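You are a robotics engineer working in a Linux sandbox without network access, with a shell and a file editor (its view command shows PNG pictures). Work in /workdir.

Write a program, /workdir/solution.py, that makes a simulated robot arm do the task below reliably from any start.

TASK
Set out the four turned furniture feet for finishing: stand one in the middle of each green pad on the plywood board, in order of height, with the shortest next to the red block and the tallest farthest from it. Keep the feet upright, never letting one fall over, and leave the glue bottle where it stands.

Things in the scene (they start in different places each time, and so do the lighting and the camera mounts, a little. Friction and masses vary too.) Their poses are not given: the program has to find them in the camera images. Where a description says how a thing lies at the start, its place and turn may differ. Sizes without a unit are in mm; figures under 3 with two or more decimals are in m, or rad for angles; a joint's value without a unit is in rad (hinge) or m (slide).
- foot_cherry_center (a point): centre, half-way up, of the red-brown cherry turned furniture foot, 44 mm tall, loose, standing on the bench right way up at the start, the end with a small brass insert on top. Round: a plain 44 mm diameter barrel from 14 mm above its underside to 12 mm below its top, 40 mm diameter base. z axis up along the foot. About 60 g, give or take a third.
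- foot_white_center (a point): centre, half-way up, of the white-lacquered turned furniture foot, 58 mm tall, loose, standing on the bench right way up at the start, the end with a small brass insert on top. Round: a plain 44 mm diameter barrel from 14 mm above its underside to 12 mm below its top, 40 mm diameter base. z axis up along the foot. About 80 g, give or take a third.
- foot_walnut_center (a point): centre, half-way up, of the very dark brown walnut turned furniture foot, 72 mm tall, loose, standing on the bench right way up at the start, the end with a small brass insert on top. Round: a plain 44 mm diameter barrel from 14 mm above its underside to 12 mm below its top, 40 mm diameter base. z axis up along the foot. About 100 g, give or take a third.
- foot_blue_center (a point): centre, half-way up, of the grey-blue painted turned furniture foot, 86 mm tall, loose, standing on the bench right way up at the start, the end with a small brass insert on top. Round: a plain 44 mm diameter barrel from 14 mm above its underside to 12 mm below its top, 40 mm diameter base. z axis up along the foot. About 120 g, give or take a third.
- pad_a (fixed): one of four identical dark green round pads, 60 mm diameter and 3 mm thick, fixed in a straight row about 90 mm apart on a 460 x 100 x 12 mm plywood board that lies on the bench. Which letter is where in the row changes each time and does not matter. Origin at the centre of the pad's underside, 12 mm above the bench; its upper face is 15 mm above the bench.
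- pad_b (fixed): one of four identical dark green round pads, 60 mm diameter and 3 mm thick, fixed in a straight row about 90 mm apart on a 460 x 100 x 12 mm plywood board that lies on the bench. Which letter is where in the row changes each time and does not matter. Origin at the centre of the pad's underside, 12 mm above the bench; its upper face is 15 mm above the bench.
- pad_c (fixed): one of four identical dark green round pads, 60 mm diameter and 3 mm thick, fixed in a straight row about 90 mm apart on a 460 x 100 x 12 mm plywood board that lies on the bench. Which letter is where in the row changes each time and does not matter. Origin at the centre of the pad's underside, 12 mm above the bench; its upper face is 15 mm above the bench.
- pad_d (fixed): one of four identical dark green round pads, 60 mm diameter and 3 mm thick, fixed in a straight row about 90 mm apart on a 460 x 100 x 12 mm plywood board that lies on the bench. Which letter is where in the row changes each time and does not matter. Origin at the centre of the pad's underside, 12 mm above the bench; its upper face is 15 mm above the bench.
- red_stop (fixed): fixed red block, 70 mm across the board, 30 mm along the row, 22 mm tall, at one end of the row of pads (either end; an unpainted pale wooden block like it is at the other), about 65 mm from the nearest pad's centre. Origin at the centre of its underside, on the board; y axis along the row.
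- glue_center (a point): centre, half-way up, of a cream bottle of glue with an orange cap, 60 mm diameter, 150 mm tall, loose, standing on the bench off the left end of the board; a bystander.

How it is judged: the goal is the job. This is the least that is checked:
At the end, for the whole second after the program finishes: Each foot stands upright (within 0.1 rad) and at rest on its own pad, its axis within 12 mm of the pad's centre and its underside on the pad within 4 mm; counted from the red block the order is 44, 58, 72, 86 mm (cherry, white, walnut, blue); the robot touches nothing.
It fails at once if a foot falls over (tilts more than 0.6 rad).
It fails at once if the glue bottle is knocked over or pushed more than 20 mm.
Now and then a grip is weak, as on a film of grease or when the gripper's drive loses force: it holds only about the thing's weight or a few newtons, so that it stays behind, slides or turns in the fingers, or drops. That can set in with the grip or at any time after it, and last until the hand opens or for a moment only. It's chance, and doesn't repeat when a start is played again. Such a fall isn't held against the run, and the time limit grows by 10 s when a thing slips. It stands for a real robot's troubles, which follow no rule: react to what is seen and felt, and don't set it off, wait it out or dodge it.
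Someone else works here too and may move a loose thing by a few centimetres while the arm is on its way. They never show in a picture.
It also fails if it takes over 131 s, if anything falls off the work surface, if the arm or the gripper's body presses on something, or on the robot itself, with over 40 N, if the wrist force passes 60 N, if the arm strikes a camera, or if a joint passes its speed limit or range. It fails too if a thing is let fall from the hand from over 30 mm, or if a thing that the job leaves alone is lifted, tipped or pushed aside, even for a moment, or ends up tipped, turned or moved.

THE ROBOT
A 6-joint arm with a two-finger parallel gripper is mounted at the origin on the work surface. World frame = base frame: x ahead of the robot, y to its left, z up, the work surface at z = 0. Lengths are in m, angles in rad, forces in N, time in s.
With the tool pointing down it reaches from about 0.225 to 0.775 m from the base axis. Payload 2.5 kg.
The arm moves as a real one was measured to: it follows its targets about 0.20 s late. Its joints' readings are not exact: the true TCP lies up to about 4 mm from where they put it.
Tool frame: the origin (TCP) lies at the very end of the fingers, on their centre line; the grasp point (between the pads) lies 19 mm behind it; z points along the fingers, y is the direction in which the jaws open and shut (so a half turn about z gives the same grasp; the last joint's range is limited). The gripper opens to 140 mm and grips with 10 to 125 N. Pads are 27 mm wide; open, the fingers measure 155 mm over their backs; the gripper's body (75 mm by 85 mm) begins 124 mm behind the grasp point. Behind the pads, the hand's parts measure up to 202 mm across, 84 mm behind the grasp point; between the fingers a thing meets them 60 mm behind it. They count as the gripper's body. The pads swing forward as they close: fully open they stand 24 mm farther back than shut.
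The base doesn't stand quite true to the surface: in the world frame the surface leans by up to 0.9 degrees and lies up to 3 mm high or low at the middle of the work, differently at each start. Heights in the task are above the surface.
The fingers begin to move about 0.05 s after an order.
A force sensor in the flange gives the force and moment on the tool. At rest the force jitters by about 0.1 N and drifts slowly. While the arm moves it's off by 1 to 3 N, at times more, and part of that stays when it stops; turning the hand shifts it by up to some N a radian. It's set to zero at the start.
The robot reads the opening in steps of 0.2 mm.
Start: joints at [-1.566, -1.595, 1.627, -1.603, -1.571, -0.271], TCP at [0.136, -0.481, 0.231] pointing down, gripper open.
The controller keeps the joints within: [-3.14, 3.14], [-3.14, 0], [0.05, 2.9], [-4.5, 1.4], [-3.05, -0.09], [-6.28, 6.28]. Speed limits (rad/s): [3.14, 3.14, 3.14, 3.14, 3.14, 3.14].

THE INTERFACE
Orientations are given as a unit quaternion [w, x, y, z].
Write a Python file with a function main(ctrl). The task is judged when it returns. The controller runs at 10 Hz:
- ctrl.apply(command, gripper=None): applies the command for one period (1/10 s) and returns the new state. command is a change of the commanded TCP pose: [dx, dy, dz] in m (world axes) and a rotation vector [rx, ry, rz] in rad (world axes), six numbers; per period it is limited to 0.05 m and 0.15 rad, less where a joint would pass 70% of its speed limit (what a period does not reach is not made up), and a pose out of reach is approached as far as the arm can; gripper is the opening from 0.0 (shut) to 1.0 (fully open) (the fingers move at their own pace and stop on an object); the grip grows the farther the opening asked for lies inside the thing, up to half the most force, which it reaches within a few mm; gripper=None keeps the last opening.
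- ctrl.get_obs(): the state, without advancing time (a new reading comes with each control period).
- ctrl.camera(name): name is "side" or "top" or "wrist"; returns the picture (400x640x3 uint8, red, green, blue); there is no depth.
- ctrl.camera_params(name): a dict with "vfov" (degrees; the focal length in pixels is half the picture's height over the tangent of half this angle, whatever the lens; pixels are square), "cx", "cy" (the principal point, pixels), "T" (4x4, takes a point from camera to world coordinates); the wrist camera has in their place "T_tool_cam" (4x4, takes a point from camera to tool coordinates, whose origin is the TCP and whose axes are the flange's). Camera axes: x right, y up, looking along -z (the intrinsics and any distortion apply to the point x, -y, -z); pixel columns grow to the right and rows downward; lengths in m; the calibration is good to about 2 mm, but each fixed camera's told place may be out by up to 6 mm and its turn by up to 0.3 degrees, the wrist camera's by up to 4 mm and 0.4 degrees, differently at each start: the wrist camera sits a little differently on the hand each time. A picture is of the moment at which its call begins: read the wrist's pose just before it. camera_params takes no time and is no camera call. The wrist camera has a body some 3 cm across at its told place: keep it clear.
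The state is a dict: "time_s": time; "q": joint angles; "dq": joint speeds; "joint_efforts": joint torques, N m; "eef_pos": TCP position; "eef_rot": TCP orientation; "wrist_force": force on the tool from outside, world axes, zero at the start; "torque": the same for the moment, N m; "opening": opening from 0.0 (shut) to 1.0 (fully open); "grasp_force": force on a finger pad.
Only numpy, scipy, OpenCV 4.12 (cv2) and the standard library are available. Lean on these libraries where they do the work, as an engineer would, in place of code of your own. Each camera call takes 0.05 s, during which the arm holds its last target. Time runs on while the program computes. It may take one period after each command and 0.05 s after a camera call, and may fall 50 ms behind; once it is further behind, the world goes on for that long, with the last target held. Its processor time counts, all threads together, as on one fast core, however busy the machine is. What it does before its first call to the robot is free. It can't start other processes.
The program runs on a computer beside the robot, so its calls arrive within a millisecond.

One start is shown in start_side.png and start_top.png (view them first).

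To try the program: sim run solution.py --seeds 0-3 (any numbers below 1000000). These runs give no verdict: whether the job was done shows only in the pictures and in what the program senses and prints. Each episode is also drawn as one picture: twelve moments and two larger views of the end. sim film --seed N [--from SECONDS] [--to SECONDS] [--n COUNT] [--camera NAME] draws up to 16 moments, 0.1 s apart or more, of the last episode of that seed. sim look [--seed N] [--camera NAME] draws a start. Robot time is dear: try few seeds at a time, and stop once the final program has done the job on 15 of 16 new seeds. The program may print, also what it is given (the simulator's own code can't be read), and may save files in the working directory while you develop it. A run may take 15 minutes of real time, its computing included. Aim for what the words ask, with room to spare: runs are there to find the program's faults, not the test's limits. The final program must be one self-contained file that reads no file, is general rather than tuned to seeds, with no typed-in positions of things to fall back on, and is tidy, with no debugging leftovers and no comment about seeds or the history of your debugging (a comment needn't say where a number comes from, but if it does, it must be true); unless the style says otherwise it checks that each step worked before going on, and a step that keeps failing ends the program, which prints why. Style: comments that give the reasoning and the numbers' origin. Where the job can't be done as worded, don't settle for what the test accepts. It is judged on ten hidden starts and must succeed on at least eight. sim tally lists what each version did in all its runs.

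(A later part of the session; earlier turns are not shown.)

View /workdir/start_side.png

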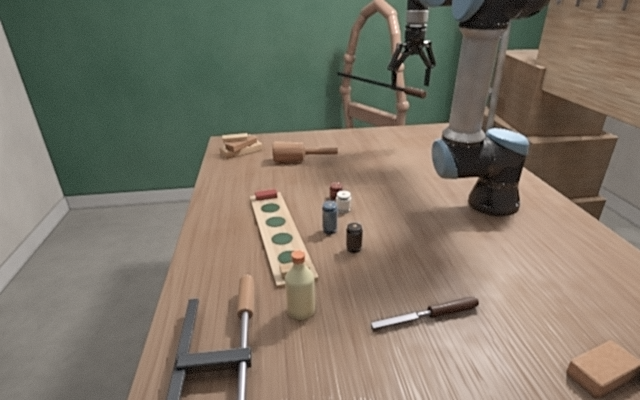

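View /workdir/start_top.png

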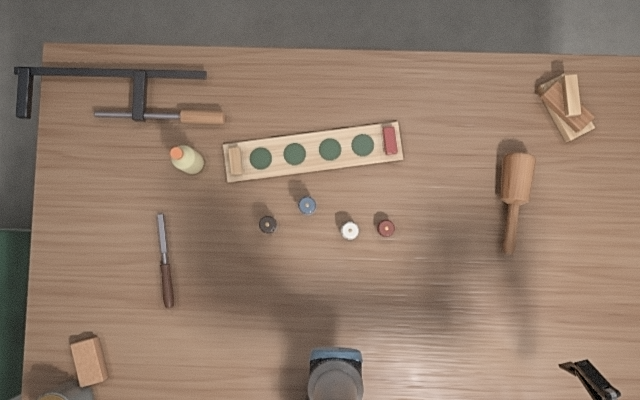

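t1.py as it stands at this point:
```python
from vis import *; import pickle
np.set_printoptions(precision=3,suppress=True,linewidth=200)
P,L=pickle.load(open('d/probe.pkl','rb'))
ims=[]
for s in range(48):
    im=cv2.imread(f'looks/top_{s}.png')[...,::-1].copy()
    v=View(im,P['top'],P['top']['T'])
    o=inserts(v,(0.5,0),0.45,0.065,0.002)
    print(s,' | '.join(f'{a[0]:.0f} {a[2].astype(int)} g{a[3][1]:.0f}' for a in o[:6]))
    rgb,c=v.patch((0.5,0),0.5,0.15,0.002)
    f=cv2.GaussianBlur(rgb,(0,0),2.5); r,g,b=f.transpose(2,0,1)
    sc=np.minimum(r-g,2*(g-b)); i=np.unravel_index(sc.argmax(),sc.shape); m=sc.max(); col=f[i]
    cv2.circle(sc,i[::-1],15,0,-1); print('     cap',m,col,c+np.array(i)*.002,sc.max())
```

```bash
cd /workdir; cat > solution.py <<'E'
"""Stand four furniture feet on the green pads, shortest next to the red block.

1. The top camera finds the feet, the pads, the red block and the glue bottle.
2. The wrist camera looks at the pads from several sides and the fingertips touch
   the two end pads. That gives the bench's height and lean, and the wrist
   camera's true place on the hand, in the arm's own coordinates.
3. Each foot is gripped from above, carried low round the other things and
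   lowered until it is felt to touch. Its brass insert is watched all the way.
4. A last look confirms every foot; one that is off its pad is set again.

Lengths are in m, angles in rad, forces in N. The tool always points down, so a
pose is (x, y, z, yaw), where yaw is the heading of the tool's x axis (the
camera's side); the jaws move at right angles to it.
"""
from dataclasses import dataclass

import cv2
import numpy as np
from scipy.optimize import least_squares
from scipy.spatial import cKDTree
from scipy.spatial.transform import Rotation

# Sizes from the task sheet. The feet are listed in their order from the red block.
HEIGHT = {"cherry": 0.044, "white": 0.058, "walnut": 0.072, "blue": 0.086}
FOOT_RADIUS = 0.022
PAD_RADIUS, PAD_TOP = 0.030, 0.015
BOARD_HALF, BOARD_TOP = np.array([0.230, 0.050]), 0.012
BLOCK_OFFSET, BLOCK_TOP = 0.065, 0.034
GLUE_RADIUS, GLUE_TOP = 0.030, 0.150
FULL_GAP = 0.140
PERIOD = 0.1

# Height of the fingertips above a foot's underside. The pads then cover the barrel
# from near its lower end to its upper end, centred above the centre of mass, and the
# foot's top stays short of the hand, which it would meet 79 mm behind the tips.
TIP_HEIGHT = {"cherry": 0.012, "white": 0.015, "walnut": 0.018, "blue": 0.022}
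OPEN_GAP = 0.068  # 12 mm of play on each side of the barrel
GRIP_GAP = 0.037  # far enough inside the barrel for the full gripping force
TRAVEL_HEIGHT = 0.175  # fingertips 25 mm above the glue bottle, the tallest thing
HOVER_HEIGHT = 0.115  # fingertips 14 mm above the tallest foot standing on its pad
LOW_CARRY = 0.025  # underside 10 mm above the pads: a dropped foot has little to fall
HIGH_CARRY = 0.165  # over everything, for when there is no way round

TRAVEL_SPEED, DESCENT_SPEED, CARRY_SPEED = 0.40, 0.10, 0.09  # m/s
TOUCH_SPEED = 0.006  # the arm lags 0.2 s, so it is sent about 1.5 mm past a contact
TURN_SPEED = 1.3  # rad/s, inside the controller's 0.15 rad per period
TOUCH_FORCE = 3.0  # well above the sensor's noise at the touching speed
BUMP_FORCE = 9.0  # a jump between readings that the motion alone does not explain

MIN_CLEARANCE = 0.004
PLACE_TOLERANCE = 0.005  # "in the middle": well inside the 12 mm that is checked
MAX_TRIES = 6  # per foot


class Failure(Exception):
    """The job cannot go on."""


class Setback(Exception):
    """This try went wrong, but another can follow."""


def heading(angle):
    return np.array([np.cos(angle), np.sin(angle)])


def turned(xy, angle):
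    return np.array([[np.cos(angle), -np.sin(angle)], [np.sin(angle), np.cos(angle)]]) @ xy


def nearest_yaw(yaw, to):
    """The yaw closest to `to` that gives the same grasp, kept within half a turn."""
    options = yaw + np.pi * np.arange(-3, 4)
    options = options[np.abs(options) <= np.pi]
    return options[np.argmin(np.abs(options - to))]


# --------------------------------------------------------------------------- vision

class View:
    """A picture with the pose of the camera that took it."""

    def __init__(self, image, params, pose):
        self.image, self.pose = image, np.array(pose)
        focal = image.shape[0] / 2 / np.tan(np.radians(params["vfov"]) / 2)
        # The signs turn the camera's axes (y up, looking along -z) into pixel axes.
        self.matrix = np.array([[focal, 0, -params["cx"]], [0, -focal, -params["cy"]], [0, 0, -1]])

    def patch(self, centre, half, z, step):
        """The level plane at height z, seen square on: pixel [i, j] shows the point
        corner + step * (i, j). Whatever lies in that plane has its true size."""
        n = int(round(half / step))
        corner = np.asarray(centre) - n * step
        to_world = np.array([[0, step, corner[0]], [step, 0, corner[1]], [0, 0, z], [0, 0, 1]])
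        warp = self.matrix @ np.linalg.inv(self.pose)[:3] @ to_world
        rgb = cv2.warpPerspective(self.image, warp, (2 * n + 1, 2 * n + 1),
                                  flags=cv2.INTER_LINEAR | cv2.WARP_INVERSE_MAP,
                                  borderMode=cv2.BORDER_REPLICATE)
        return rgb.astype(np.float32), corner

    def at_height(self, xy, z, new_z):
        """Where the line of sight through (xy, z) crosses the height new_z."""
        eye = self.pose[:3, 3]
        return eye[:2] + (xy - eye[:2]) * (eye[2] - new_z) / (eye[2] - z)


def foot_name(face, insert):
    """Which foot has a top face of this colour. The brass is the yardstick for
    brightness: white lacquer is about as bright or brighter, walnut half as bright."""
    red, green, blue = face
    if blue - red > 4:
        return "blue"
    if red - green > 24:
        return "cherry"
    return "white" if green > 0.8 * insert[1] else "walnut"


def find_foot(view, name, centre, half, z, step=0.001):
    """Centre and apparent radius of the foot's brass insert in the plane z, or None.

    Brass is much yellower (green minus blue) than any of the four finishes, so an
    insert is a spot that is yellower than every point of a ring around it.
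    """
    rgb, corner = view.patch(centre, half + 0.014, z, step)
    rgb = cv2.GaussianBlur(rgb, (0, 0), 0.75)
    yellow = rgb[..., 1] - rgb[..., 2]
    # 12.5 mm is midway between the insert's edge and the edge of the top face.
    ring = np.round(heading(np.arange(12) * np.pi / 6).T * 0.0125 / step).astype(int)
    m = ring.max()
    kernel = np.zeros((2 * m + 1, 2 * m + 1), np.uint8)
    kernel[tuple((ring + m).T)] = 1
    contrast = yellow - cv2.dilate(yellow, kernel)
    # In the top camera the faintest insert stood out by 7 levels, other things by 4.
    peaks = (contrast == cv2.dilate(contrast, np.ones_like(kernel))) & (contrast > 5)
    for peak in sorted(np.argwhere(peaks[m:-m, m:-m]) + m, key=lambda p: -contrast[tuple(p)]):
        around = tuple((peak + ring).T)
        face = np.median(rgb[around], axis=0)
        if foot_name(face, rgb[tuple(peak)]) != name:
            continue
        spot = yellow[peak[0] - m:peak[0] + m + 1, peak[1] - m:peak[1] + m + 1]
        level = (spot - np.median(yellow[around])) / (spot[m, m] - np.median(yellow[around]))
        weight = np.clip(5 * (level - 0.4), 0, 1)  # a soft cut at half the contrast
        offsets = np.indices(spot.shape) - m
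        weight[np.hypot(*offsets) > 0.85 * m] = 0
        middle = peak + (offsets * weight).sum(axis=(1, 2)) / weight.sum()
        return corner + step * middle, step * np.sqrt(weight.sum() / np.pi)
    return None


def find_pads(view, centre, half, z, step):
    """Centres of the whole, uncovered green pads in the plane z."""
    rgb, corner = view.patch(centre, half, z, step)
    rgb = cv2.GaussianBlur(rgb, (0, 0), 1)
    green = (rgb[..., 1] - rgb[..., 0]) / (rgb[..., 1] + rgb[..., 0] + 20)
    pads = []
    # Wood is redder than green. Glare pales a pad and the light's tint shifts the
    # wood, so several cuts are tried; only one that leaves a 60 mm disc counts.
    for cut in (-0.01, 0.02, -0.03):
        mask = (green > cut).astype(np.uint8)
        for outline in cv2.findContours(mask, cv2.RETR_LIST, cv2.CHAIN_APPROX_NONE)[0]:
            radius = cv2.minEnclosingCircle(outline)[1]
            moments = cv2.moments(outline)
            if abs(radius * step - PAD_RADIUS) < 0.006 and moments["m00"] > 0.88 * np.pi * radius ** 2:
                xy = corner + step * np.array([moments["m01"], moments["m10"]]) / moments["m00"]
                if all(np.linalg.norm(xy - pad) > PAD_RADIUS for pad in pads):
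                    pads.append(xy)
    return pads


def find_glue(view, centre, half, z, step=0.002):
    """Centre of the orange cap in the plane z, or None."""
    rgb, corner = view.patch(centre, half, z, step)
    red, green, blue = cv2.split(cv2.GaussianBlur(rgb, (0, 0), 0.005 / step))
    # Orange falls from red to green and on to blue; the red things lack the second fall.
    orange = np.minimum(red - green, 2 * (green - blue))
    peak = np.unravel_index(orange.argmax(), orange.shape)
    if orange[peak] < 48:  # caps scored 53 or more, wood mostly under 45
        return None
    labels = cv2.connectedComponents((orange > 0.85 * orange[peak]).astype(np.uint8))[1]
    cap = np.argwhere(labels == labels[peak])
    if np.ptp(cap, axis=0).max() * step > 0.05:  # too large for the cap
        return None
    return corner + step * cap.mean(axis=0)


def redness(view, xy):
    rgb = view.patch(xy, 0.006, BLOCK_TOP, 0.002)[0].mean(axis=(0, 1))
    return (rgb[0] - rgb[1]) / rgb[0]


# ---------------------------------------------------------------------------- scene

class Scene:
    """What is known of the bench, in the arm's coordinates."""

    # The half of the arm's reach that lies ahead of it: centre and half-width.
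    AREA = (np.array([0.50, 0.0]), 0.55)

    def __init__(self, view):
        self.level, self.slope = 0.0, np.zeros(2)
        pads = find_pads(view, *self.AREA, PAD_TOP, 0.002)
        if len(pads) != 4:
            raise Setback(f"{len(pads)} green pads are seen instead of 4")
        pads = np.array(sorted(pads, key=lambda xy: xy[1]))
        along = (pads[-1] - pads[0]) / np.linalg.norm(pads[-1] - pads[0])
        first, last = (redness(view, xy) for xy in
                       (pads[0] - BLOCK_OFFSET * along, pads[-1] + BLOCK_OFFSET * along))
        if abs(first - last) < 0.1:
            raise Setback("the red block cannot be told from the pale one")
        self.set_pads(pads if first > last else pads[::-1])

        self.feet = {}
        for name, height in HEIGHT.items():
            found = find_foot(view, name, *self.AREA, height, 0.002)
            if found is None:
                raise Setback(f"the {name} foot is not seen")
            self.feet[name] = found[0]
        left_end = pads[-1] + 0.2 * along
        self.glue = find_glue(view, left_end, 0.25, GLUE_TOP)
        if self.glue is None:
            raise Setback("the glue bottle is not seen")
        self.clutter = self.find_clutter(view)

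    def set_pads(self, pads):
        self.pads = dict(zip(HEIGHT, pads))
        self.centre = pads.mean(axis=0)
        self.along = (pads[-1] - pads[0]) / np.linalg.norm(pads[-1] - pads[0])
        self.across = np.array([-self.along[1], self.along[0]])

    def find_clutter(self, view):
        """Outline points of the tools lying about: long, sharp edges that belong to
        nothing known. Some shadows get in too, so they only steer a choice."""
        step = 0.0025
        rgb, corner = view.patch(*self.AREA, 0.02, step)
        light = np.log(cv2.GaussianBlur(rgb, (0, 0), 1.2).sum(axis=2) + 30)
        edges = np.hypot(*np.gradient(light)) > 0.04  # above the bench's grain
        xy = corner + step * np.moveaxis(np.indices(edges.shape), 0, -1)
        edges &= self.board_distance(xy) > 0.02
        for known in self.feet.values():
            edges &= np.linalg.norm(xy - known, axis=-1) > 0.035
        _, labels, stats, _ = cv2.connectedComponentsWithStats(edges.astype(np.uint8))
        long = stats[:, 2:4].max(axis=1) * step > 0.09  # longer than a foot's shadow
        return cKDTree(xy[edges & long[labels]])

    def bench(self, xy):
        return self.level + self.slope @ (xy - self.centre)

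    def board_distance(self, xy):
        """Distance from the board's outline, negative over the board."""
        local = np.abs((xy - self.centre) @ np.column_stack([self.along, self.across]))
        beyond = local - BOARD_HALF
        return np.linalg.norm(np.maximum(beyond, 0), axis=-1) + np.minimum(beyond.max(axis=-1), 0)

    def straddles(self, xy):
        """Would a foot set down here stand partly on the board and partly off it?"""
        return np.abs(self.board_distance(xy) - 0.003) < FOOT_RADIUS

    def support(self, xy):
        """Height above the bench of what a foot at xy stands on."""
        if min(np.linalg.norm(xy - pad) for pad in self.pads.values()) < PAD_RADIUS + 0.015:
            return PAD_TOP
        return BOARD_TOP if self.board_distance(xy) < 0 else 0.0

    def top(self, name, xy):
        return self.bench(xy) + self.support(xy) + HEIGHT[name]

    def error(self, name):
        return np.linalg.norm(self.feet[name] - self.pads[name])

    def locate(self, view, name, half, step=0.001):
        """Where the view shows the foot standing, within `half` of its last place."""
        last = self.feet[name]
        z = self.top(name, last)
        found = find_foot(view, name, last, half, z, step)
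        return None if found is None else view.at_height(found[0], z, self.top(name, found[0]))

    def update(self, view, held=None, noise=0.0):
        """Take over the places of all loose things that the view shows, unless they
        differ from the known ones by less than the view's noise."""
        seen = set()
        for name in HEIGHT:
            xy = None if name == held else self.locate(view, name, 0.07, 0.002 if noise else 0.001)
            if xy is not None:
                seen.add(name)
                if np.linalg.norm(xy - self.feet[name]) >= noise:
                    self.feet[name] = xy
        return seen

    def update_glue(self, view):
        xy = find_glue(view, self.glue, 0.08, self.bench(self.glue) + GLUE_TOP)
        if xy is not None:
            self.glue = xy

    def obstacles(self, without):
        """Everything but one foot as upright cylinders: (xy, radius, top above the bench)."""
        things = [(xy, FOOT_RADIUS, self.support(xy) + HEIGHT[name])
                  for name, xy in self.feet.items() if name != without]
        things.append((self.glue, GLUE_RADIUS, GLUE_TOP))
        for pad, side in ((self.pads["cherry"], -1), (self.pads["blue"], 1)):
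            block = pad + side * BLOCK_OFFSET * self.along
            things += [(block + k * self.across, 0.019, BLOCK_TOP) for k in (-0.024, 0, 0.024)]
        return things


# ------------------------------------------------------------------------- planning

def hand_section(depth, gap):
    """Half-length (along the jaws' travel) and half-thickness of a rectangle that
    covers the hand from the fingertips up to `depth` behind them."""
    if depth < 0.055:
        return gap / 2 + 0.009, 0.014  # the pads
    if depth < 0.080:
        return gap / 2 + 0.035, 0.018  # the brackets behind the pads
    return 0.088, (0.022 if depth < 0.140 else 0.043)  # the links, then the body


def clearance(scene, name, xy, yaw, underside, gap):
    """Least distance from the hand and the foot in it to anything else, when the
    foot's underside is that far above the bench. xy and yaw may be arrays."""
    margin = 0.006  # for the errors in height
    tips = underside + TIP_HEIGHT[name]
    cos, sin = np.cos(yaw), np.sin(yaw)
    least = np.full(np.broadcast(xy[..., 0], yaw).shape, 0.1)
    for centre, radius, top in scene.obstacles(name):
        dx, dy = centre[0] - xy[..., 0], centre[1] - xy[..., 1]
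        if top + margin > underside:
            least = np.minimum(least, np.hypot(dx, dy) - radius - FOOT_RADIUS)
        if top + margin > tips:
            length, thickness = hand_section(top + margin - tips, gap)
            distance = np.hypot(np.maximum(np.abs(dx * cos + dy * sin) - thickness, 0),
                                np.maximum(np.abs(dy * cos - dx * sin) - length, 0))
            least = np.minimum(least, distance - radius)
    return least


def crowding(distance):
    """Cost, in metres of detour, of coming this close to something."""
    return np.where(distance < MIN_CLEARANCE, np.inf, (np.maximum(0.025 - distance, 0) / 0.02) ** 2)


def stand_cost(scene, name, xy, yaws):
    """Cost of each yaw for reaching down round a foot at xy with the jaws open."""
    support = scene.support(xy)
    cost = 2 * crowding(clearance(scene, name, xy, yaws, support, OPEN_GAP))
    if support == 0:
        length, thickness = hand_section(0, OPEN_GAP)
        corners = xy + np.array([[turned((u, v), yaw) for u in (-thickness, thickness)
                                  for v in (-length, length)] for yaw in yaws])
        cost += np.maximum(0.025 - scene.clutter.query(corners)[0].min(axis=1), 0) * 20
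        if TIP_HEIGHT[name] < BOARD_TOP + 0.005:
            cost += np.maximum(0.010 - scene.board_distance(corners).min(axis=1), 0) * 100
    return cost


@dataclass
class Route:
    """Grip at pick_yaw, go straight to `via`, turn to place_yaw, go straight to the pad."""
    name: str
    start: np.ndarray
    pick_yaw: float
    via: np.ndarray
    place_yaw: float
    height: float
    cost: float


def plan_route(scene, name, height):
    """The cheapest route to the foot's pad at this height; its cost is inf if none is free."""
    start, goal = scene.feet[name], scene.pads[name]
    yaws = np.arange(12) * np.pi / 12
    low, high = np.minimum(start, goal) - (0.12, 0.06), np.maximum(start, goal) + (0.0, 0.06)
    vias = np.vstack([start, goal, np.mgrid[low[0]:high[0]:0.025, low[1]:high[1]:0.025].reshape(2, -1).T])
    vias = vias[np.linalg.norm(vias, axis=1) > 0.27]  # inside 0.225 m the arm cannot reach

    def leg_cost(end):
        """Cost [yaw, via] of the straight leg between each via point and one end."""
        points = end + np.linspace(0, 1, 20)[:, None, None] * (vias - end)
        room = clearance(scene, name, points, yaws[:, None, None], height, 2 * FOOT_RADIUS)
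        length = np.linalg.norm(vias - end, axis=1)
        # A foot that slips stays caged by the pads if it moves along the jaws' travel,
        # and it can only land upright if it is not over the board's edge.
        sideways = np.abs(heading(yaws).T @ (vias - end).T)
        on_edge = length * scene.straddles(points).mean(axis=0)
        near_tools = np.maximum(0.04 - scene.clutter.query(points, distance_upper_bound=0.04)[0].min(axis=0), 0)
        return (length + 0.7 * sideways + 3 * on_edge + 20 * near_tools + crowding(room.min(axis=1))
                + stand_cost(scene, name, end, yaws)[:, None])

    turn = np.abs((yaws[:, None] - yaws + np.pi / 2) % np.pi - np.pi / 2)[..., None]
    turning_room = clearance(scene, name, vias, yaws[:, None], height, 2 * FOOT_RADIUS).min(axis=0)
    turn_cost = np.where(turn > 0, 0.03 + 0.05 * turn + crowding(turning_room), 0)
    cost = leg_cost(start)[:, None] + leg_cost(goal)[None] + turn_cost
    pick, place, via = np.unravel_index(cost.argmin(), cost.shape)
    return Route(name, start, yaws[pick], vias[via], yaws[place], height, cost.min())


def choose_route(scene, names):
    """The easiest foot goes first, which also clears the way for the others."""
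    for height in (LOW_CARRY, HIGH_CARRY):
        route = min((plan_route(scene, name, height) for name in names), key=lambda r: r.cost)
        if np.isfinite(route.cost):
            return route
    raise Failure("there is no room for the fingers round the remaining feet or their pads")


# ------------------------------------------------------------------------------ arm

class Arm:
    """Moves the downward-pointing tool and takes the pictures."""

    def __init__(self, ctrl):
        self.ctrl = ctrl
        self.state = ctrl.get_obs()
        self.target = self.pose()
        self.gap = FULL_GAP
        self.wrist = ctrl.camera_params("wrist")
        self.mount = np.array(self.wrist["T_tool_cam"])
        self.top_shift = np.zeros(2)

    def tool(self):
        matrix = np.eye(4)
        matrix[:3, :3] = Rotation.from_quat(self.state["eef_rot"], scalar_first=True).as_matrix()
        matrix[:3, 3] = self.state["eef_pos"]
        return matrix

    def pose(self):
        tool = self.tool()
        return np.array([*tool[:3, 3], np.arctan2(tool[1, 0], tool[0, 0])])

    def force(self):
        return np.array(self.state["wrist_force"])

    def wrist_view(self):
        self.state = self.ctrl.get_obs()
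        return View(self.ctrl.camera("wrist"), self.wrist, self.tool() @ self.mount)

    def top_view(self):
        params = self.ctrl.camera_params("top")
        view = View(self.ctrl.camera("top"), params, params["T"])
        view.pose[:2, 3] += self.top_shift
        return view

    def step(self, target=None):
        """One control period towards the target, or holding the last one."""
        change = np.zeros(4) if target is None else target - self.target
        self.state = self.ctrl.apply([*change[:3], 0, 0, change[3]], self.gap / FULL_GAP)
        self.target = self.target + change

    def settle(self):
        """Wait for the lagging arm to arrive."""
        for _ in range(8):
            self.step()
            if np.abs(self.state["dq"]).max() < 0.01:
                return

    def halt(self):
        """Stop short by taking back the part of the motion the arm has yet to make."""
        self.step(np.array([*self.state["eef_pos"], self.target[3]]))

    def move(self, xy=None, z=None, yaw=None, speed=TRAVEL_SPEED, watch=None):
        """Go in a straight line, easing in and out. `watch` is called after every
        period; it and a bump stop the arm by raising a Setback."""
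        start = self.target.copy()
        goal = np.array([*(start[:2] if xy is None else xy), start[2] if z is None else z,
                         start[3] if yaw is None else yaw])
        period = PERIOD if watch is None else PERIOD + 0.05  # a watcher takes a picture
        steps = int(np.ceil(max(np.linalg.norm((goal - start)[:3]) / (speed * period),
                                abs(goal[3] - start[3]) / (TURN_SPEED * PERIOD), 1)))
        pace = np.convolve(np.ones(steps), np.ones(3 if watch else 4))
        try:
            for share in np.cumsum(pace) / pace.sum():
                before = self.force()
                self.step(start + share * (goal - start))
                if np.linalg.norm(self.force() - before) > BUMP_FORCE:
                    raise Setback("the hand bumped into something")
                if watch:
                    watch()
        except Setback:
            self.halt()
            raise

    def touch_down(self, lowest):
        """Creep down until something is felt, and return that height; None if nothing
        is met above `lowest`. The force is compared with its level just before,
        because the sensor's zero wanders."""
        readings = [self.force()[2]]
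        while self.state["eef_pos"][2] > lowest and self.target[2] > lowest - 0.004:
            self.step(self.target - (0, 0, TOUCH_SPEED * PERIOD, 0))
            if self.force()[2] - np.median(readings[-8:]) > TOUCH_FORCE:
                height = self.state["eef_pos"][2]
                self.halt()
                return height
            readings.append(self.force()[2])
        return None

    def jaws(self, gap):
        """Move the fingers at 60 mm/s, so that they nudge a foot and do not strike it."""
        for self.gap in np.linspace(self.gap, gap, int(np.ceil(abs(gap - self.gap) / 0.006)) + 1)[1:]:
            self.step()
        self.step()
        self.step()


# -------------------------------------------------------------------------- the job

class Job:
    def __init__(self, ctrl):
        self.arm = Arm(ctrl)
        for tries_left in (2, 1, 0):
            try:
                self.scene = Scene(self.arm.top_view())
                break
            except Setback as why:
                if not tries_left:
                    raise Failure(why)
                self.arm.step()

    def log(self, text):
        print(f"{self.arm.state['time_s']:6.1f} s  {text}")

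    def rise(self):
        self.arm.move(z=self.scene.bench(self.arm.target[:2]) + TRAVEL_HEIGHT, speed=0.25)

    def survey(self):
        """Measure the pads, the bench and the wrist camera's mount."""
        arm, scene = self.arm, self.scene
        rough = np.array(list(scene.pads.values()))
        facing = nearest_yaw(np.arctan2(scene.across[1], scene.across[0]), 0)
        sightings = []  # (pad's index, tool pose, line of sight in camera axes)

        def sight_pads():
            arm.settle()
            view = arm.wrist_view()
            for xy in find_pads(view, scene.centre, 0.19, PAD_TOP, 0.001):
                ray = view.pose[:3, :3].T @ (np.append(xy, PAD_TOP) - view.pose[:3, 3])
                sightings.append((np.linalg.norm(rough - xy, axis=1).argmin(), arm.tool(), ray))

        # An error in the camera's mount turns with the hand and the pads do not, so
        # views from opposite sides tell the two apart.
        for turn in (-np.pi / 2, np.pi / 2):
            arm.move(scene.centre, TRAVEL_HEIGHT, facing + turn)
            sight_pads()

        arm.gap = 0.0  # shut, the fingers end exactly at the TCP
        ends = sorted(rough[[0, -1]], key=lambda xy: xy[1])
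        arm.move(ends[0], yaw=facing)
        sight_pads()
        levels = []
        for xy in ends:
            arm.move(xy, speed=0.25)
            # The bench's offset (3 mm), its lean (4 mm here) and the arm's error (4 mm).
            arm.move(z=PAD_TOP + 0.012, speed=0.2)
            sight_pads()
            height = arm.touch_down(PAD_TOP - 0.014)
            if height is None:
                raise Failure("the fingertips did not meet the pad")
            levels.append(height - PAD_TOP)
            arm.move(z=0.06, speed=0.2)
        scene.level = np.mean(levels)
        scene.slope = (levels[1] - levels[0]) * (ends[1] - ends[0]) / np.sum((ends[1] - ends[0]) ** 2)
        arm.gap = OPEN_GAP
        self.rise()
        self.fit_mount(sightings)
        arm.top_shift = scene.centre - rough.mean(axis=0)

    def fit_mount(self, sightings):
        """Correct the wrist camera's mount so that all sightings of a pad agree."""
        arm, scene = self.arm, self.scene
        index, tools, rays = (np.array(column) for column in zip(*sightings))
        if np.bincount(index, minlength=4).min() < 2:
            raise Failure("the wrist camera did not see every pad twice")
        heights = np.array([scene.bench(xy) + PAD_TOP for xy in scene.pads.values()])[index]
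        spread = np.array([0.0025] * 3 + [0.004] * 3)  # typical of the stated 4 mm and 0.4 degrees

        def solve(error):
            mount = arm.mount.copy()
            mount[:3, 3] += error[:3]
            mount[:3, :3] = Rotation.from_rotvec(error[3:]).as_matrix() @ mount[:3, :3]
            cameras = tools @ mount
            lines = np.einsum("nij,nj->ni", cameras[:, :3, :3], rays)
            eyes = cameras[:, :3, 3]
            points = (eyes + lines * ((heights - eyes[:, 2]) / lines[:, 2])[:, None])[:, :2]
            pads = np.array([points[index == i].mean(axis=0) for i in range(4)])
            return mount, pads, points - pads[index]

        # A sighting is taken to be good to 0.7 mm.
        fit = least_squares(lambda e: np.append(solve(e * spread)[2] / 0.0007, e), np.zeros(6), loss="soft_l1")
        arm.mount, pads, misfit = solve(fit.x * spread)
        scatter = np.sqrt(np.mean(misfit ** 2))
        if scatter > 0.003:
            raise Failure(f"the views of the pads disagree by {scatter * 1000:.1f} mm")
        scene.set_pads(pads)
        self.log(f"surveyed: {len(index)} sightings agree to {scatter * 1000:.1f} mm, "
                 f"bench at {scene.level * 1000:+.1f} mm")

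    def look(self):
        """Bring the scene up to date; returns the feet that the wrist camera saw."""
        self.arm.settle()
        top = self.arm.top_view()
        self.scene.update(top, noise=0.012)
        self.scene.update_glue(top)
        view = self.arm.wrist_view()
        self.scene.update_glue(view)
        return self.scene.update(view)

    def reach(self, route):
        """Bring the open jaws down round the foot; returns the route from where it is."""
        arm, scene, name = self.arm, self.scene, route.name
        for _ in range(4):
            arm.move(route.start, scene.bench(route.start) + TRAVEL_HEIGHT,
                     nearest_yaw(route.pick_yaw, 0.7 * arm.target[3]))
            if name not in self.look():
                raise Setback("it is not seen under the hand")
            route = choose_route(scene, [name])
            if (np.linalg.norm(route.start - arm.target[:2]) < 0.015
                    and abs(np.sin(route.pick_yaw - arm.target[3])) < 0.01):
                break
        else:
            raise Setback("its place does not settle")

        def watch():
            if name not in scene.update(arm.wrist_view()):
                raise Setback("it went out of sight on the way down")
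            if np.linalg.norm(scene.feet[name] - arm.target[:2]) > 0.006:
                raise Setback("it was moved")
            if clearance(scene, name, arm.target[:2], arm.target[3], support, OPEN_GAP) < 0:
                raise Setback("something was moved into the hand's way")

        support = scene.support(route.start)
        arm.move(route.start, scene.bench(route.start) + HOVER_HEIGHT, speed=0.2)
        watch()
        arm.move(scene.feet[name], scene.bench(route.start) + support + TIP_HEIGHT[name],
                 speed=DESCENT_SPEED, watch=watch)
        arm.settle()
        watch()
        return route

    def in_hand(self, name):
        """The insert's offset from the tool's axis, in tool-turned axes, and its apparent
        radius, both taken at the height where it was gripped; None if it is not there."""
        view = self.arm.wrist_view()
        pose = self.arm.pose()
        found = find_foot(view, name, pose[:2], 0.04, pose[2] - TIP_HEIGHT[name] + HEIGHT[name])
        self.scene.update(view, held=name)
        return found and (turned(found[0] - pose[:2], -pose[3]), found[1])

    def grip(self, name):
        arm = self.arm
        arm.jaws(GRIP_GAP)
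        gap = arm.state["opening"] * FULL_GAP
        held = self.in_hand(name)
        if abs(gap - 2 * FOOT_RADIUS) > 0.004 or held is None or np.linalg.norm(held[0]) > 0.008:
            arm.jaws(OPEN_GAP)
            raise Setback(f"the grip is not square on the barrel (gap {gap * 1000:.0f} mm)")
        return held

    def carry(self, route, offset):
        """Take the gripped foot to just above its pad."""
        arm, scene, name = self.arm, self.scene, route.name

        def watch():
            held = self.in_hand(name)
            # Seen from the camera's side, sliding down by 5 mm shifts the insert by 2 mm.
            if held is None or np.linalg.norm(held[0] - offset) > 0.002:
                raise Setback("it slipped in the fingers")
            if clearance(scene, name, arm.target[:2], arm.target[3], route.height, 2 * FOOT_RADIUS) < 0:
                raise Setback("something was moved into its way")

        def go(xy, yaw, height):
            xy = xy - turned(offset, yaw)
            z = scene.bench(xy) + height + TIP_HEIGHT[name]
            if np.abs(np.array([*xy, z, yaw]) - arm.target).max() > 0.002:
                arm.move(xy, z, yaw, CARRY_SPEED, watch)

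        yaw, pad = arm.target[3], scene.pads[name]
        place_yaw = nearest_yaw(route.place_yaw, yaw)
        arm.move(z=scene.bench(route.start) + route.height + TIP_HEIGHT[name], speed=0.05, watch=watch)
        go(route.via, yaw, route.height)
        go(route.via, place_yaw, route.height)
        go(pad, place_yaw, route.height)
        go(pad, place_yaw, PAD_TOP + 0.007)
        arm.settle()
        watch()

    def set_down(self, name):
        """Lower the foot until it is felt to stand, and let go."""
        arm, scene = self.arm, self.scene
        xy = arm.target[:2]
        expected = scene.bench(xy) + scene.support(xy) + TIP_HEIGHT[name]
        # A weak grip lets the foot slide up without any force to feel; 7 mm below the
        # expected height it stands in any case, and the fingertips are still clear.
        height = arm.touch_down(expected - 0.007)
        self.log(f"{name}: touched " + ("nothing" if height is None else f"{(height - expected) * 1000:+.1f} mm from the expected height"))
        arm.jaws(OPEN_GAP)
        scene.feet[name] = xy.copy()

    def rescue(self, name):
        self.arm.settle()
        self.set_down(name)

    def transfer(self, route):
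        route = self.reach(route)
        offset, radius = self.grip(route.name)
        self.log(f"{route.name}: gripped {offset*1000} {radius*1000:.2f} {route}")
        try:
            self.carry(route, offset)
        except Setback as why:
            self.log(f"{route.name}: {why}")
            self.rescue(route.name)
            raise
        self.set_down(route.name)

    def inspect(self):
        """Look along the whole row from above; returns the feet that were seen."""
        scene = self.scene
        self.arm.gap = FULL_GAP
        facing = nearest_yaw(np.arctan2(scene.across[1], scene.across[0]), 0)
        self.arm.move(scene.centre - 0.04 * heading(facing), yaw=facing)
        seen = self.look()
        self.arm.gap = OPEN_GAP
        return seen

    def run(self):
        scene = self.scene
        self.survey()
        self.look()
        tries = dict.fromkeys(HEIGHT, 0)
        while True:
            waiting = [name for name in HEIGHT if scene.error(name) > PLACE_TOLERANCE]
            if not waiting:
                seen = self.inspect()
                waiting = [name for name in HEIGHT if name not in seen or scene.error(name) > PLACE_TOLERANCE]
            if not waiting:
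                break
            route = choose_route(scene, waiting)
            tries[route.name] += 1
            if tries[route.name] > MAX_TRIES:
                raise Failure(f"the {route.name} foot is not on its pad after {MAX_TRIES} tries")
            try:
                self.transfer(route)
            except Setback as why:
                self.log(f"{route.name}: {why}; trying again")
            self.rise()
            self.look()
            self.log(f"{route.name}: {scene.error(route.name) * 1000:.1f} mm from the middle of its pad")
        self.log("done: " + ", ".join(f"{name} {scene.error(name) * 1000:.1f} mm" for name in HEIGHT))


def main(ctrl):
    try:
        Job(ctrl).run()
    except (Failure, Setback) as why:
        print(f"Stopped: {why}")
E
cat > rec.txt <<'E'

_main = main
def main(ctrl):
    import pickle, traceback
    np.set_printoptions(precision=3, suppress=True, linewidth=200)
    class Rec:
        def __init__(s): s.log=[]; s.pics=[]
        def get_obs(s): return ctrl.get_obs()
        def camera_params(s,n): return ctrl.camera_params(n)
        def camera(s,n):
            o=ctrl.get_obs(); im=ctrl.camera(n); s.pics.append((n,o,im)); return im
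        def apply(s,c,g=None):
            o=ctrl.apply(c,g); s.log.append((list(c),g,o)); return o
    r=Rec(); P={n:ctrl.camera_params(n) for n in ('top','side','wrist')}
    try: _main(r)
    except Exception: print(traceback.format_exc())
    finally:
        tag='%05d'%(int(P['top']['cx']*1e4)%100000); print('rec',tag)
        pickle.dump((P,r.log,[(n,o,cv2.imencode('.jpg',im[...,::-1],[1,97,cv2.IMWRITE_JPEG_SAMPLING_FACTOR,cv2.IMWRITE_JPEG_SAMPLING_FACTOR_444])[1]) for n,o,im in r.pics]),open(f'd/{tag}.pkl','wb'))
E
cat > t3.py <<'E'
from solution import *; import pickle,time
np.set_printoptions(precision=3,suppress=True,linewidth=200)
P,L=pickle.load(open('d/probe.pkl','rb'))
ims=[]
for s in range(48):
    im=cv2.imread(f'looks/top_{s}.png')[...,::-1].copy()
    v=View(im,P['top'],P['top']['T'])
    t=time.time()
    try: sc=Scene(v)
    except Setback as e: print(s,e); continue
    t1=time.time(); names=list(HEIGHT); out=[]
    def px(xy,z=0.02):
        p=v.matrix@np.linalg.inv(v.pose)[:3]@[*xy,z,1]; return tuple(np.round(p[:2]/p[2]).astype(int).tolist())
    x=im[...,::-1].copy()
    for p in sc.clutter.data[::3]: cv2.circle(x,px(p),0,(255,255,0))
    while names:
        r=choose_route(sc,names); names.remove(r.name); out.append(f'{r.name} {r.cost:.2f} {r.height}')
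        cv2.polylines(x,[np.array([px(r.start),px(r.via),px(sc.pads[r.name])])],False,(0,0,255))
        for q,y in((r.start,r.pick_yaw),(sc.pads[r.name],r.place_yaw)):
            d=heading(y+np.pi/2)*.043; cv2.line(x,px(q-d),px(q+d),(255,0,0),2)
        sc.feet[r.name]=sc.pads[r.name]
    print(s,f'{t1-t:.2f} {time.time()-t1:.2f}',out); ims.append(x[100:310,100:560])
cv2.imwrite('m.png',np.vstack([np.hstack(ims[i*4:i*4+4]) for i in range(9)]))
E
python3 t3.py
```

View /workdir/m.png

```text
0 0.23 0.27 ['cherry 0.33 0.025', 'blue 0.37 0.025', 'walnut 0.54 0.025', 'white 0.62 0.025']
1 0.18 0.36 ['blue 0.42 0.025', 'white 0.48 0.025', 'walnut 0.59 0.025', 'cherry 0.62 0.025']
2 0.18 0.30 ['white 0.41 0.025', 'walnut 0.40 0.025', 'cherry 0.41 0.025', 'blue 0.74 0.025']
3 0.19 0.30 ['blue 0.32 0.025', 'cherry 0.41 0.025', 'walnut 0.44 0.025', 'white 0.62 0.025']
4 0.19 0.30 ['walnut 0.26 0.025', 'white 0.40 0.025', 'cherry 0.43 0.025', 'blue 0.78 0.025']
5 0.14 0.35 ['blue 0.30 0.025', 'walnut 0.61 0.025', 'white 0.50 0.025', 'cherry 0.69 0.025']
6 0.16 0.27 ['cherry 0.49 0.025', 'white 0.53 0.025', 'blue 0.51 0.025', 'walnut 1.41 0.025']
7 0.16 0.31 ['cherry 0.27 0.025', 'white 0.47 0.025', 'walnut 0.65 0.025', 'blue 0.70 0.025']
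8 0.16 0.38 ['blue 0.39 0.025', 'walnut 0.41 0.025', 'white 0.49 0.025', 'cherry 0.51 0.025']
9 0.21 0.25 ['cherry 0.29 0.025', 'blue 0.31 0.025', 'walnut 0.55 0.025', 'white 0.77 0.025']
10 0.15 0.30 ['white 0.27 0.025', 'walnut 0.49 0.025', 'cherry 0.55 0.025', 'blue 0.65 0.025']
11 0.23 0.24 ['walnut 0.37 0.025', 'cherry 0.38 0.025', 'blue 0.43 0.025', 'white 0.65 0.025']
12 0.16 0.25 ['cherry 0.30 0.025', 'white 0.32 0.025', 'blue 0.38 0.025', 'walnut 0.41 0.025']
13 0.19 0.27 ['cherry 0.36 0.025', 'white 0.33 0.025', 'walnut 0.46 0.025', 'blue 0.69 0.025']
14 0.17 0.31 ['white 0.26 0.025', 'cherry 0.44 0.025', 'walnut 0.47 0.025', 'blue 0.91 0.025']
15 0.17 0.37 ['walnut 0.30 0.025', 'blue 0.56 0.025', 'cherry 0.76 0.025', 'white 0.78 0.025']
16 0.20 0.26 ['white 0.41 0.025', 'blue 0.38 0.025', 'cherry 0.50 0.025', 'walnut 0.95 0.025']
17 0.15 0.44 ['walnut 0.30 0.025', 'white 0.49 0.025', 'blue 0.60 0.025', 'cherry 0.81 0.025']
18 0.16 0.32 ['walnut 0.29 0.025', 'blue 0.35 0.025', 'white 0.37 0.025', 'cherry 0.53 0.025']
19 0.15 0.30 ['walnut 0.46 0.025', 'blue 0.56 0.025', 'white 0.58 0.025', 'cherry 0.66 0.025']
20 0.15 0.33 ['walnut 0.32 0.025', 'white 0.52 0.025', 'cherry 0.77 0.025', 'blue 0.67 0.025']
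21 0.21 0.29 ['white 0.34 0.025', 'cherry 0.58 0.025', 'blue 0.59 0.025', 'walnut 0.75 0.025']
22 0.20 0.28 ['walnut 0.27 0.025', 'cherry 0.54 0.025', 'blue 0.58 0.025', 'white 0.54 0.025']
23 0.15 0.30 ['white 0.28 0.025', 'blue 0.58 0.025', 'cherry 0.43 0.025', 'walnut 1.12 0.025']
24 0.16 0.29 ['walnut 0.31 0.025', 'cherry 0.41 0.025', 'white 0.44 0.025', 'blue 0.77 0.025']
25 0.23 0.47 ['blue 0.43 0.025', 'walnut 0.40 0.025', 'white 0.55 0.025', 'cherry 0.73 0.025']
26 0.16 0.29 ['blue 0.40 0.025', 'white 0.48 0.025', 'cherry 0.52 0.025', 'walnut 0.56 0.025']
27 0.16 0.29 ['walnut 0.31 0.025', 'white 0.45 0.025', 'blue 0.60 0.025', 'cherry 0.48 0.025']
28 0.18 0.29 ['cherry 0.29 0.025', 'blue 0.35 0.025', 'white 0.39 0.025', 'walnut 0.64 0.025']
29 0.23 0.31 ['white 0.29 0.025', 'walnut 0.39 0.025', 'cherry 0.66 0.025', 'blue 0.65 0.025']
30 0.19 0.25 ['walnut 0.27 0.025', 'blue 0.38 0.025', 'white 0.43 0.025', 'cherry 0.56 0.025']
31 0.17 0.29 ['white 0.44 0.025', 'blue 0.57 0.025', 'cherry 0.55 0.025', 'walnut 0.65 0.025']
32 0.22 0.31 ['white 0.31 0.025', 'walnut 0.49 0.025', 'cherry 0.71 0.025', 'blue 0.74 0.025']
33 0.16 0.26 ['white 0.29 0.025', 'cherry 0.39 0.025', 'walnut 0.41 0.025', 'blue 0.51 0.025']
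34 0.16 0.28 ['white 0.35 0.025', 'cherry 0.53 0.025', 'blue 0.88 0.025', 'walnut 1.11 0.025']
35 0.20 0.26 ['white 0.33 0.025', 'walnut 0.35 0.025', 'cherry 0.45 0.025', 'blue 0.70 0.025']
36 0.16 0.29 ['cherry 0.45 0.025', 'white 0.43 0.025', 'walnut 0.52 0.025', 'blue 0.60 0.025']
37 0.27 0.35 ['white 0.32 0.025', 'walnut 0.53 0.025', 'cherry 0.52 0.025', 'blue 0.76 0.025']
38 0.18 0.31 ['white 0.39 0.025', 'blue 0.49 0.025', 'walnut 0.55 0.025', 'cherry 0.60 0.025']
39 0.17 0.29 ['white 0.23 0.025', 'walnut 0.31 0.025', 'blue 0.42 0.025', 'cherry 2.06 0.025']
40 0.19 0.33 ['blue 0.30 0.025', 'cherry 0.33 0.025', 'white 0.65 0.025', 'walnut 0.68 0.025']
41 0.16 0.27 ['white 0.37 0.025', 'walnut 0.40 0.025', 'cherry 0.79 0.025', 'blue 0.55 0.025']
42 0.17 0.37 ['blue 0.44 0.025', 'white 0.47 0.025', 'walnut 0.57 0.025', 'cherry 0.58 0.025']
43 0.17 0.28 ['walnut 0.28 0.025', 'white 0.39 0.025', 'blue 0.45 0.025', 'cherry 0.50 0.025']
44 0.20 0.33 ['walnut 0.33 0.025', 'cherry 0.43 0.025', 'white 0.49 0.025', 'blue 0.58 0.025']
45 0.17 0.38 ['white 0.27 0.025', 'walnut 0.31 0.025', 'blue 0.44 0.025', 'cherry 0.78 0.025']
46 0.16 0.29 ['walnut 0.37 0.025', 'white 0.45 0.025', 'blue 0.46 0.025', 'cherry 0.46 0.025']
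47 0.25 0.36 ['white 0.42 0.025', 'blue 0.43 0.025', 'cherry 0.45 0.025', 'walnut 0.72 0.025']
```

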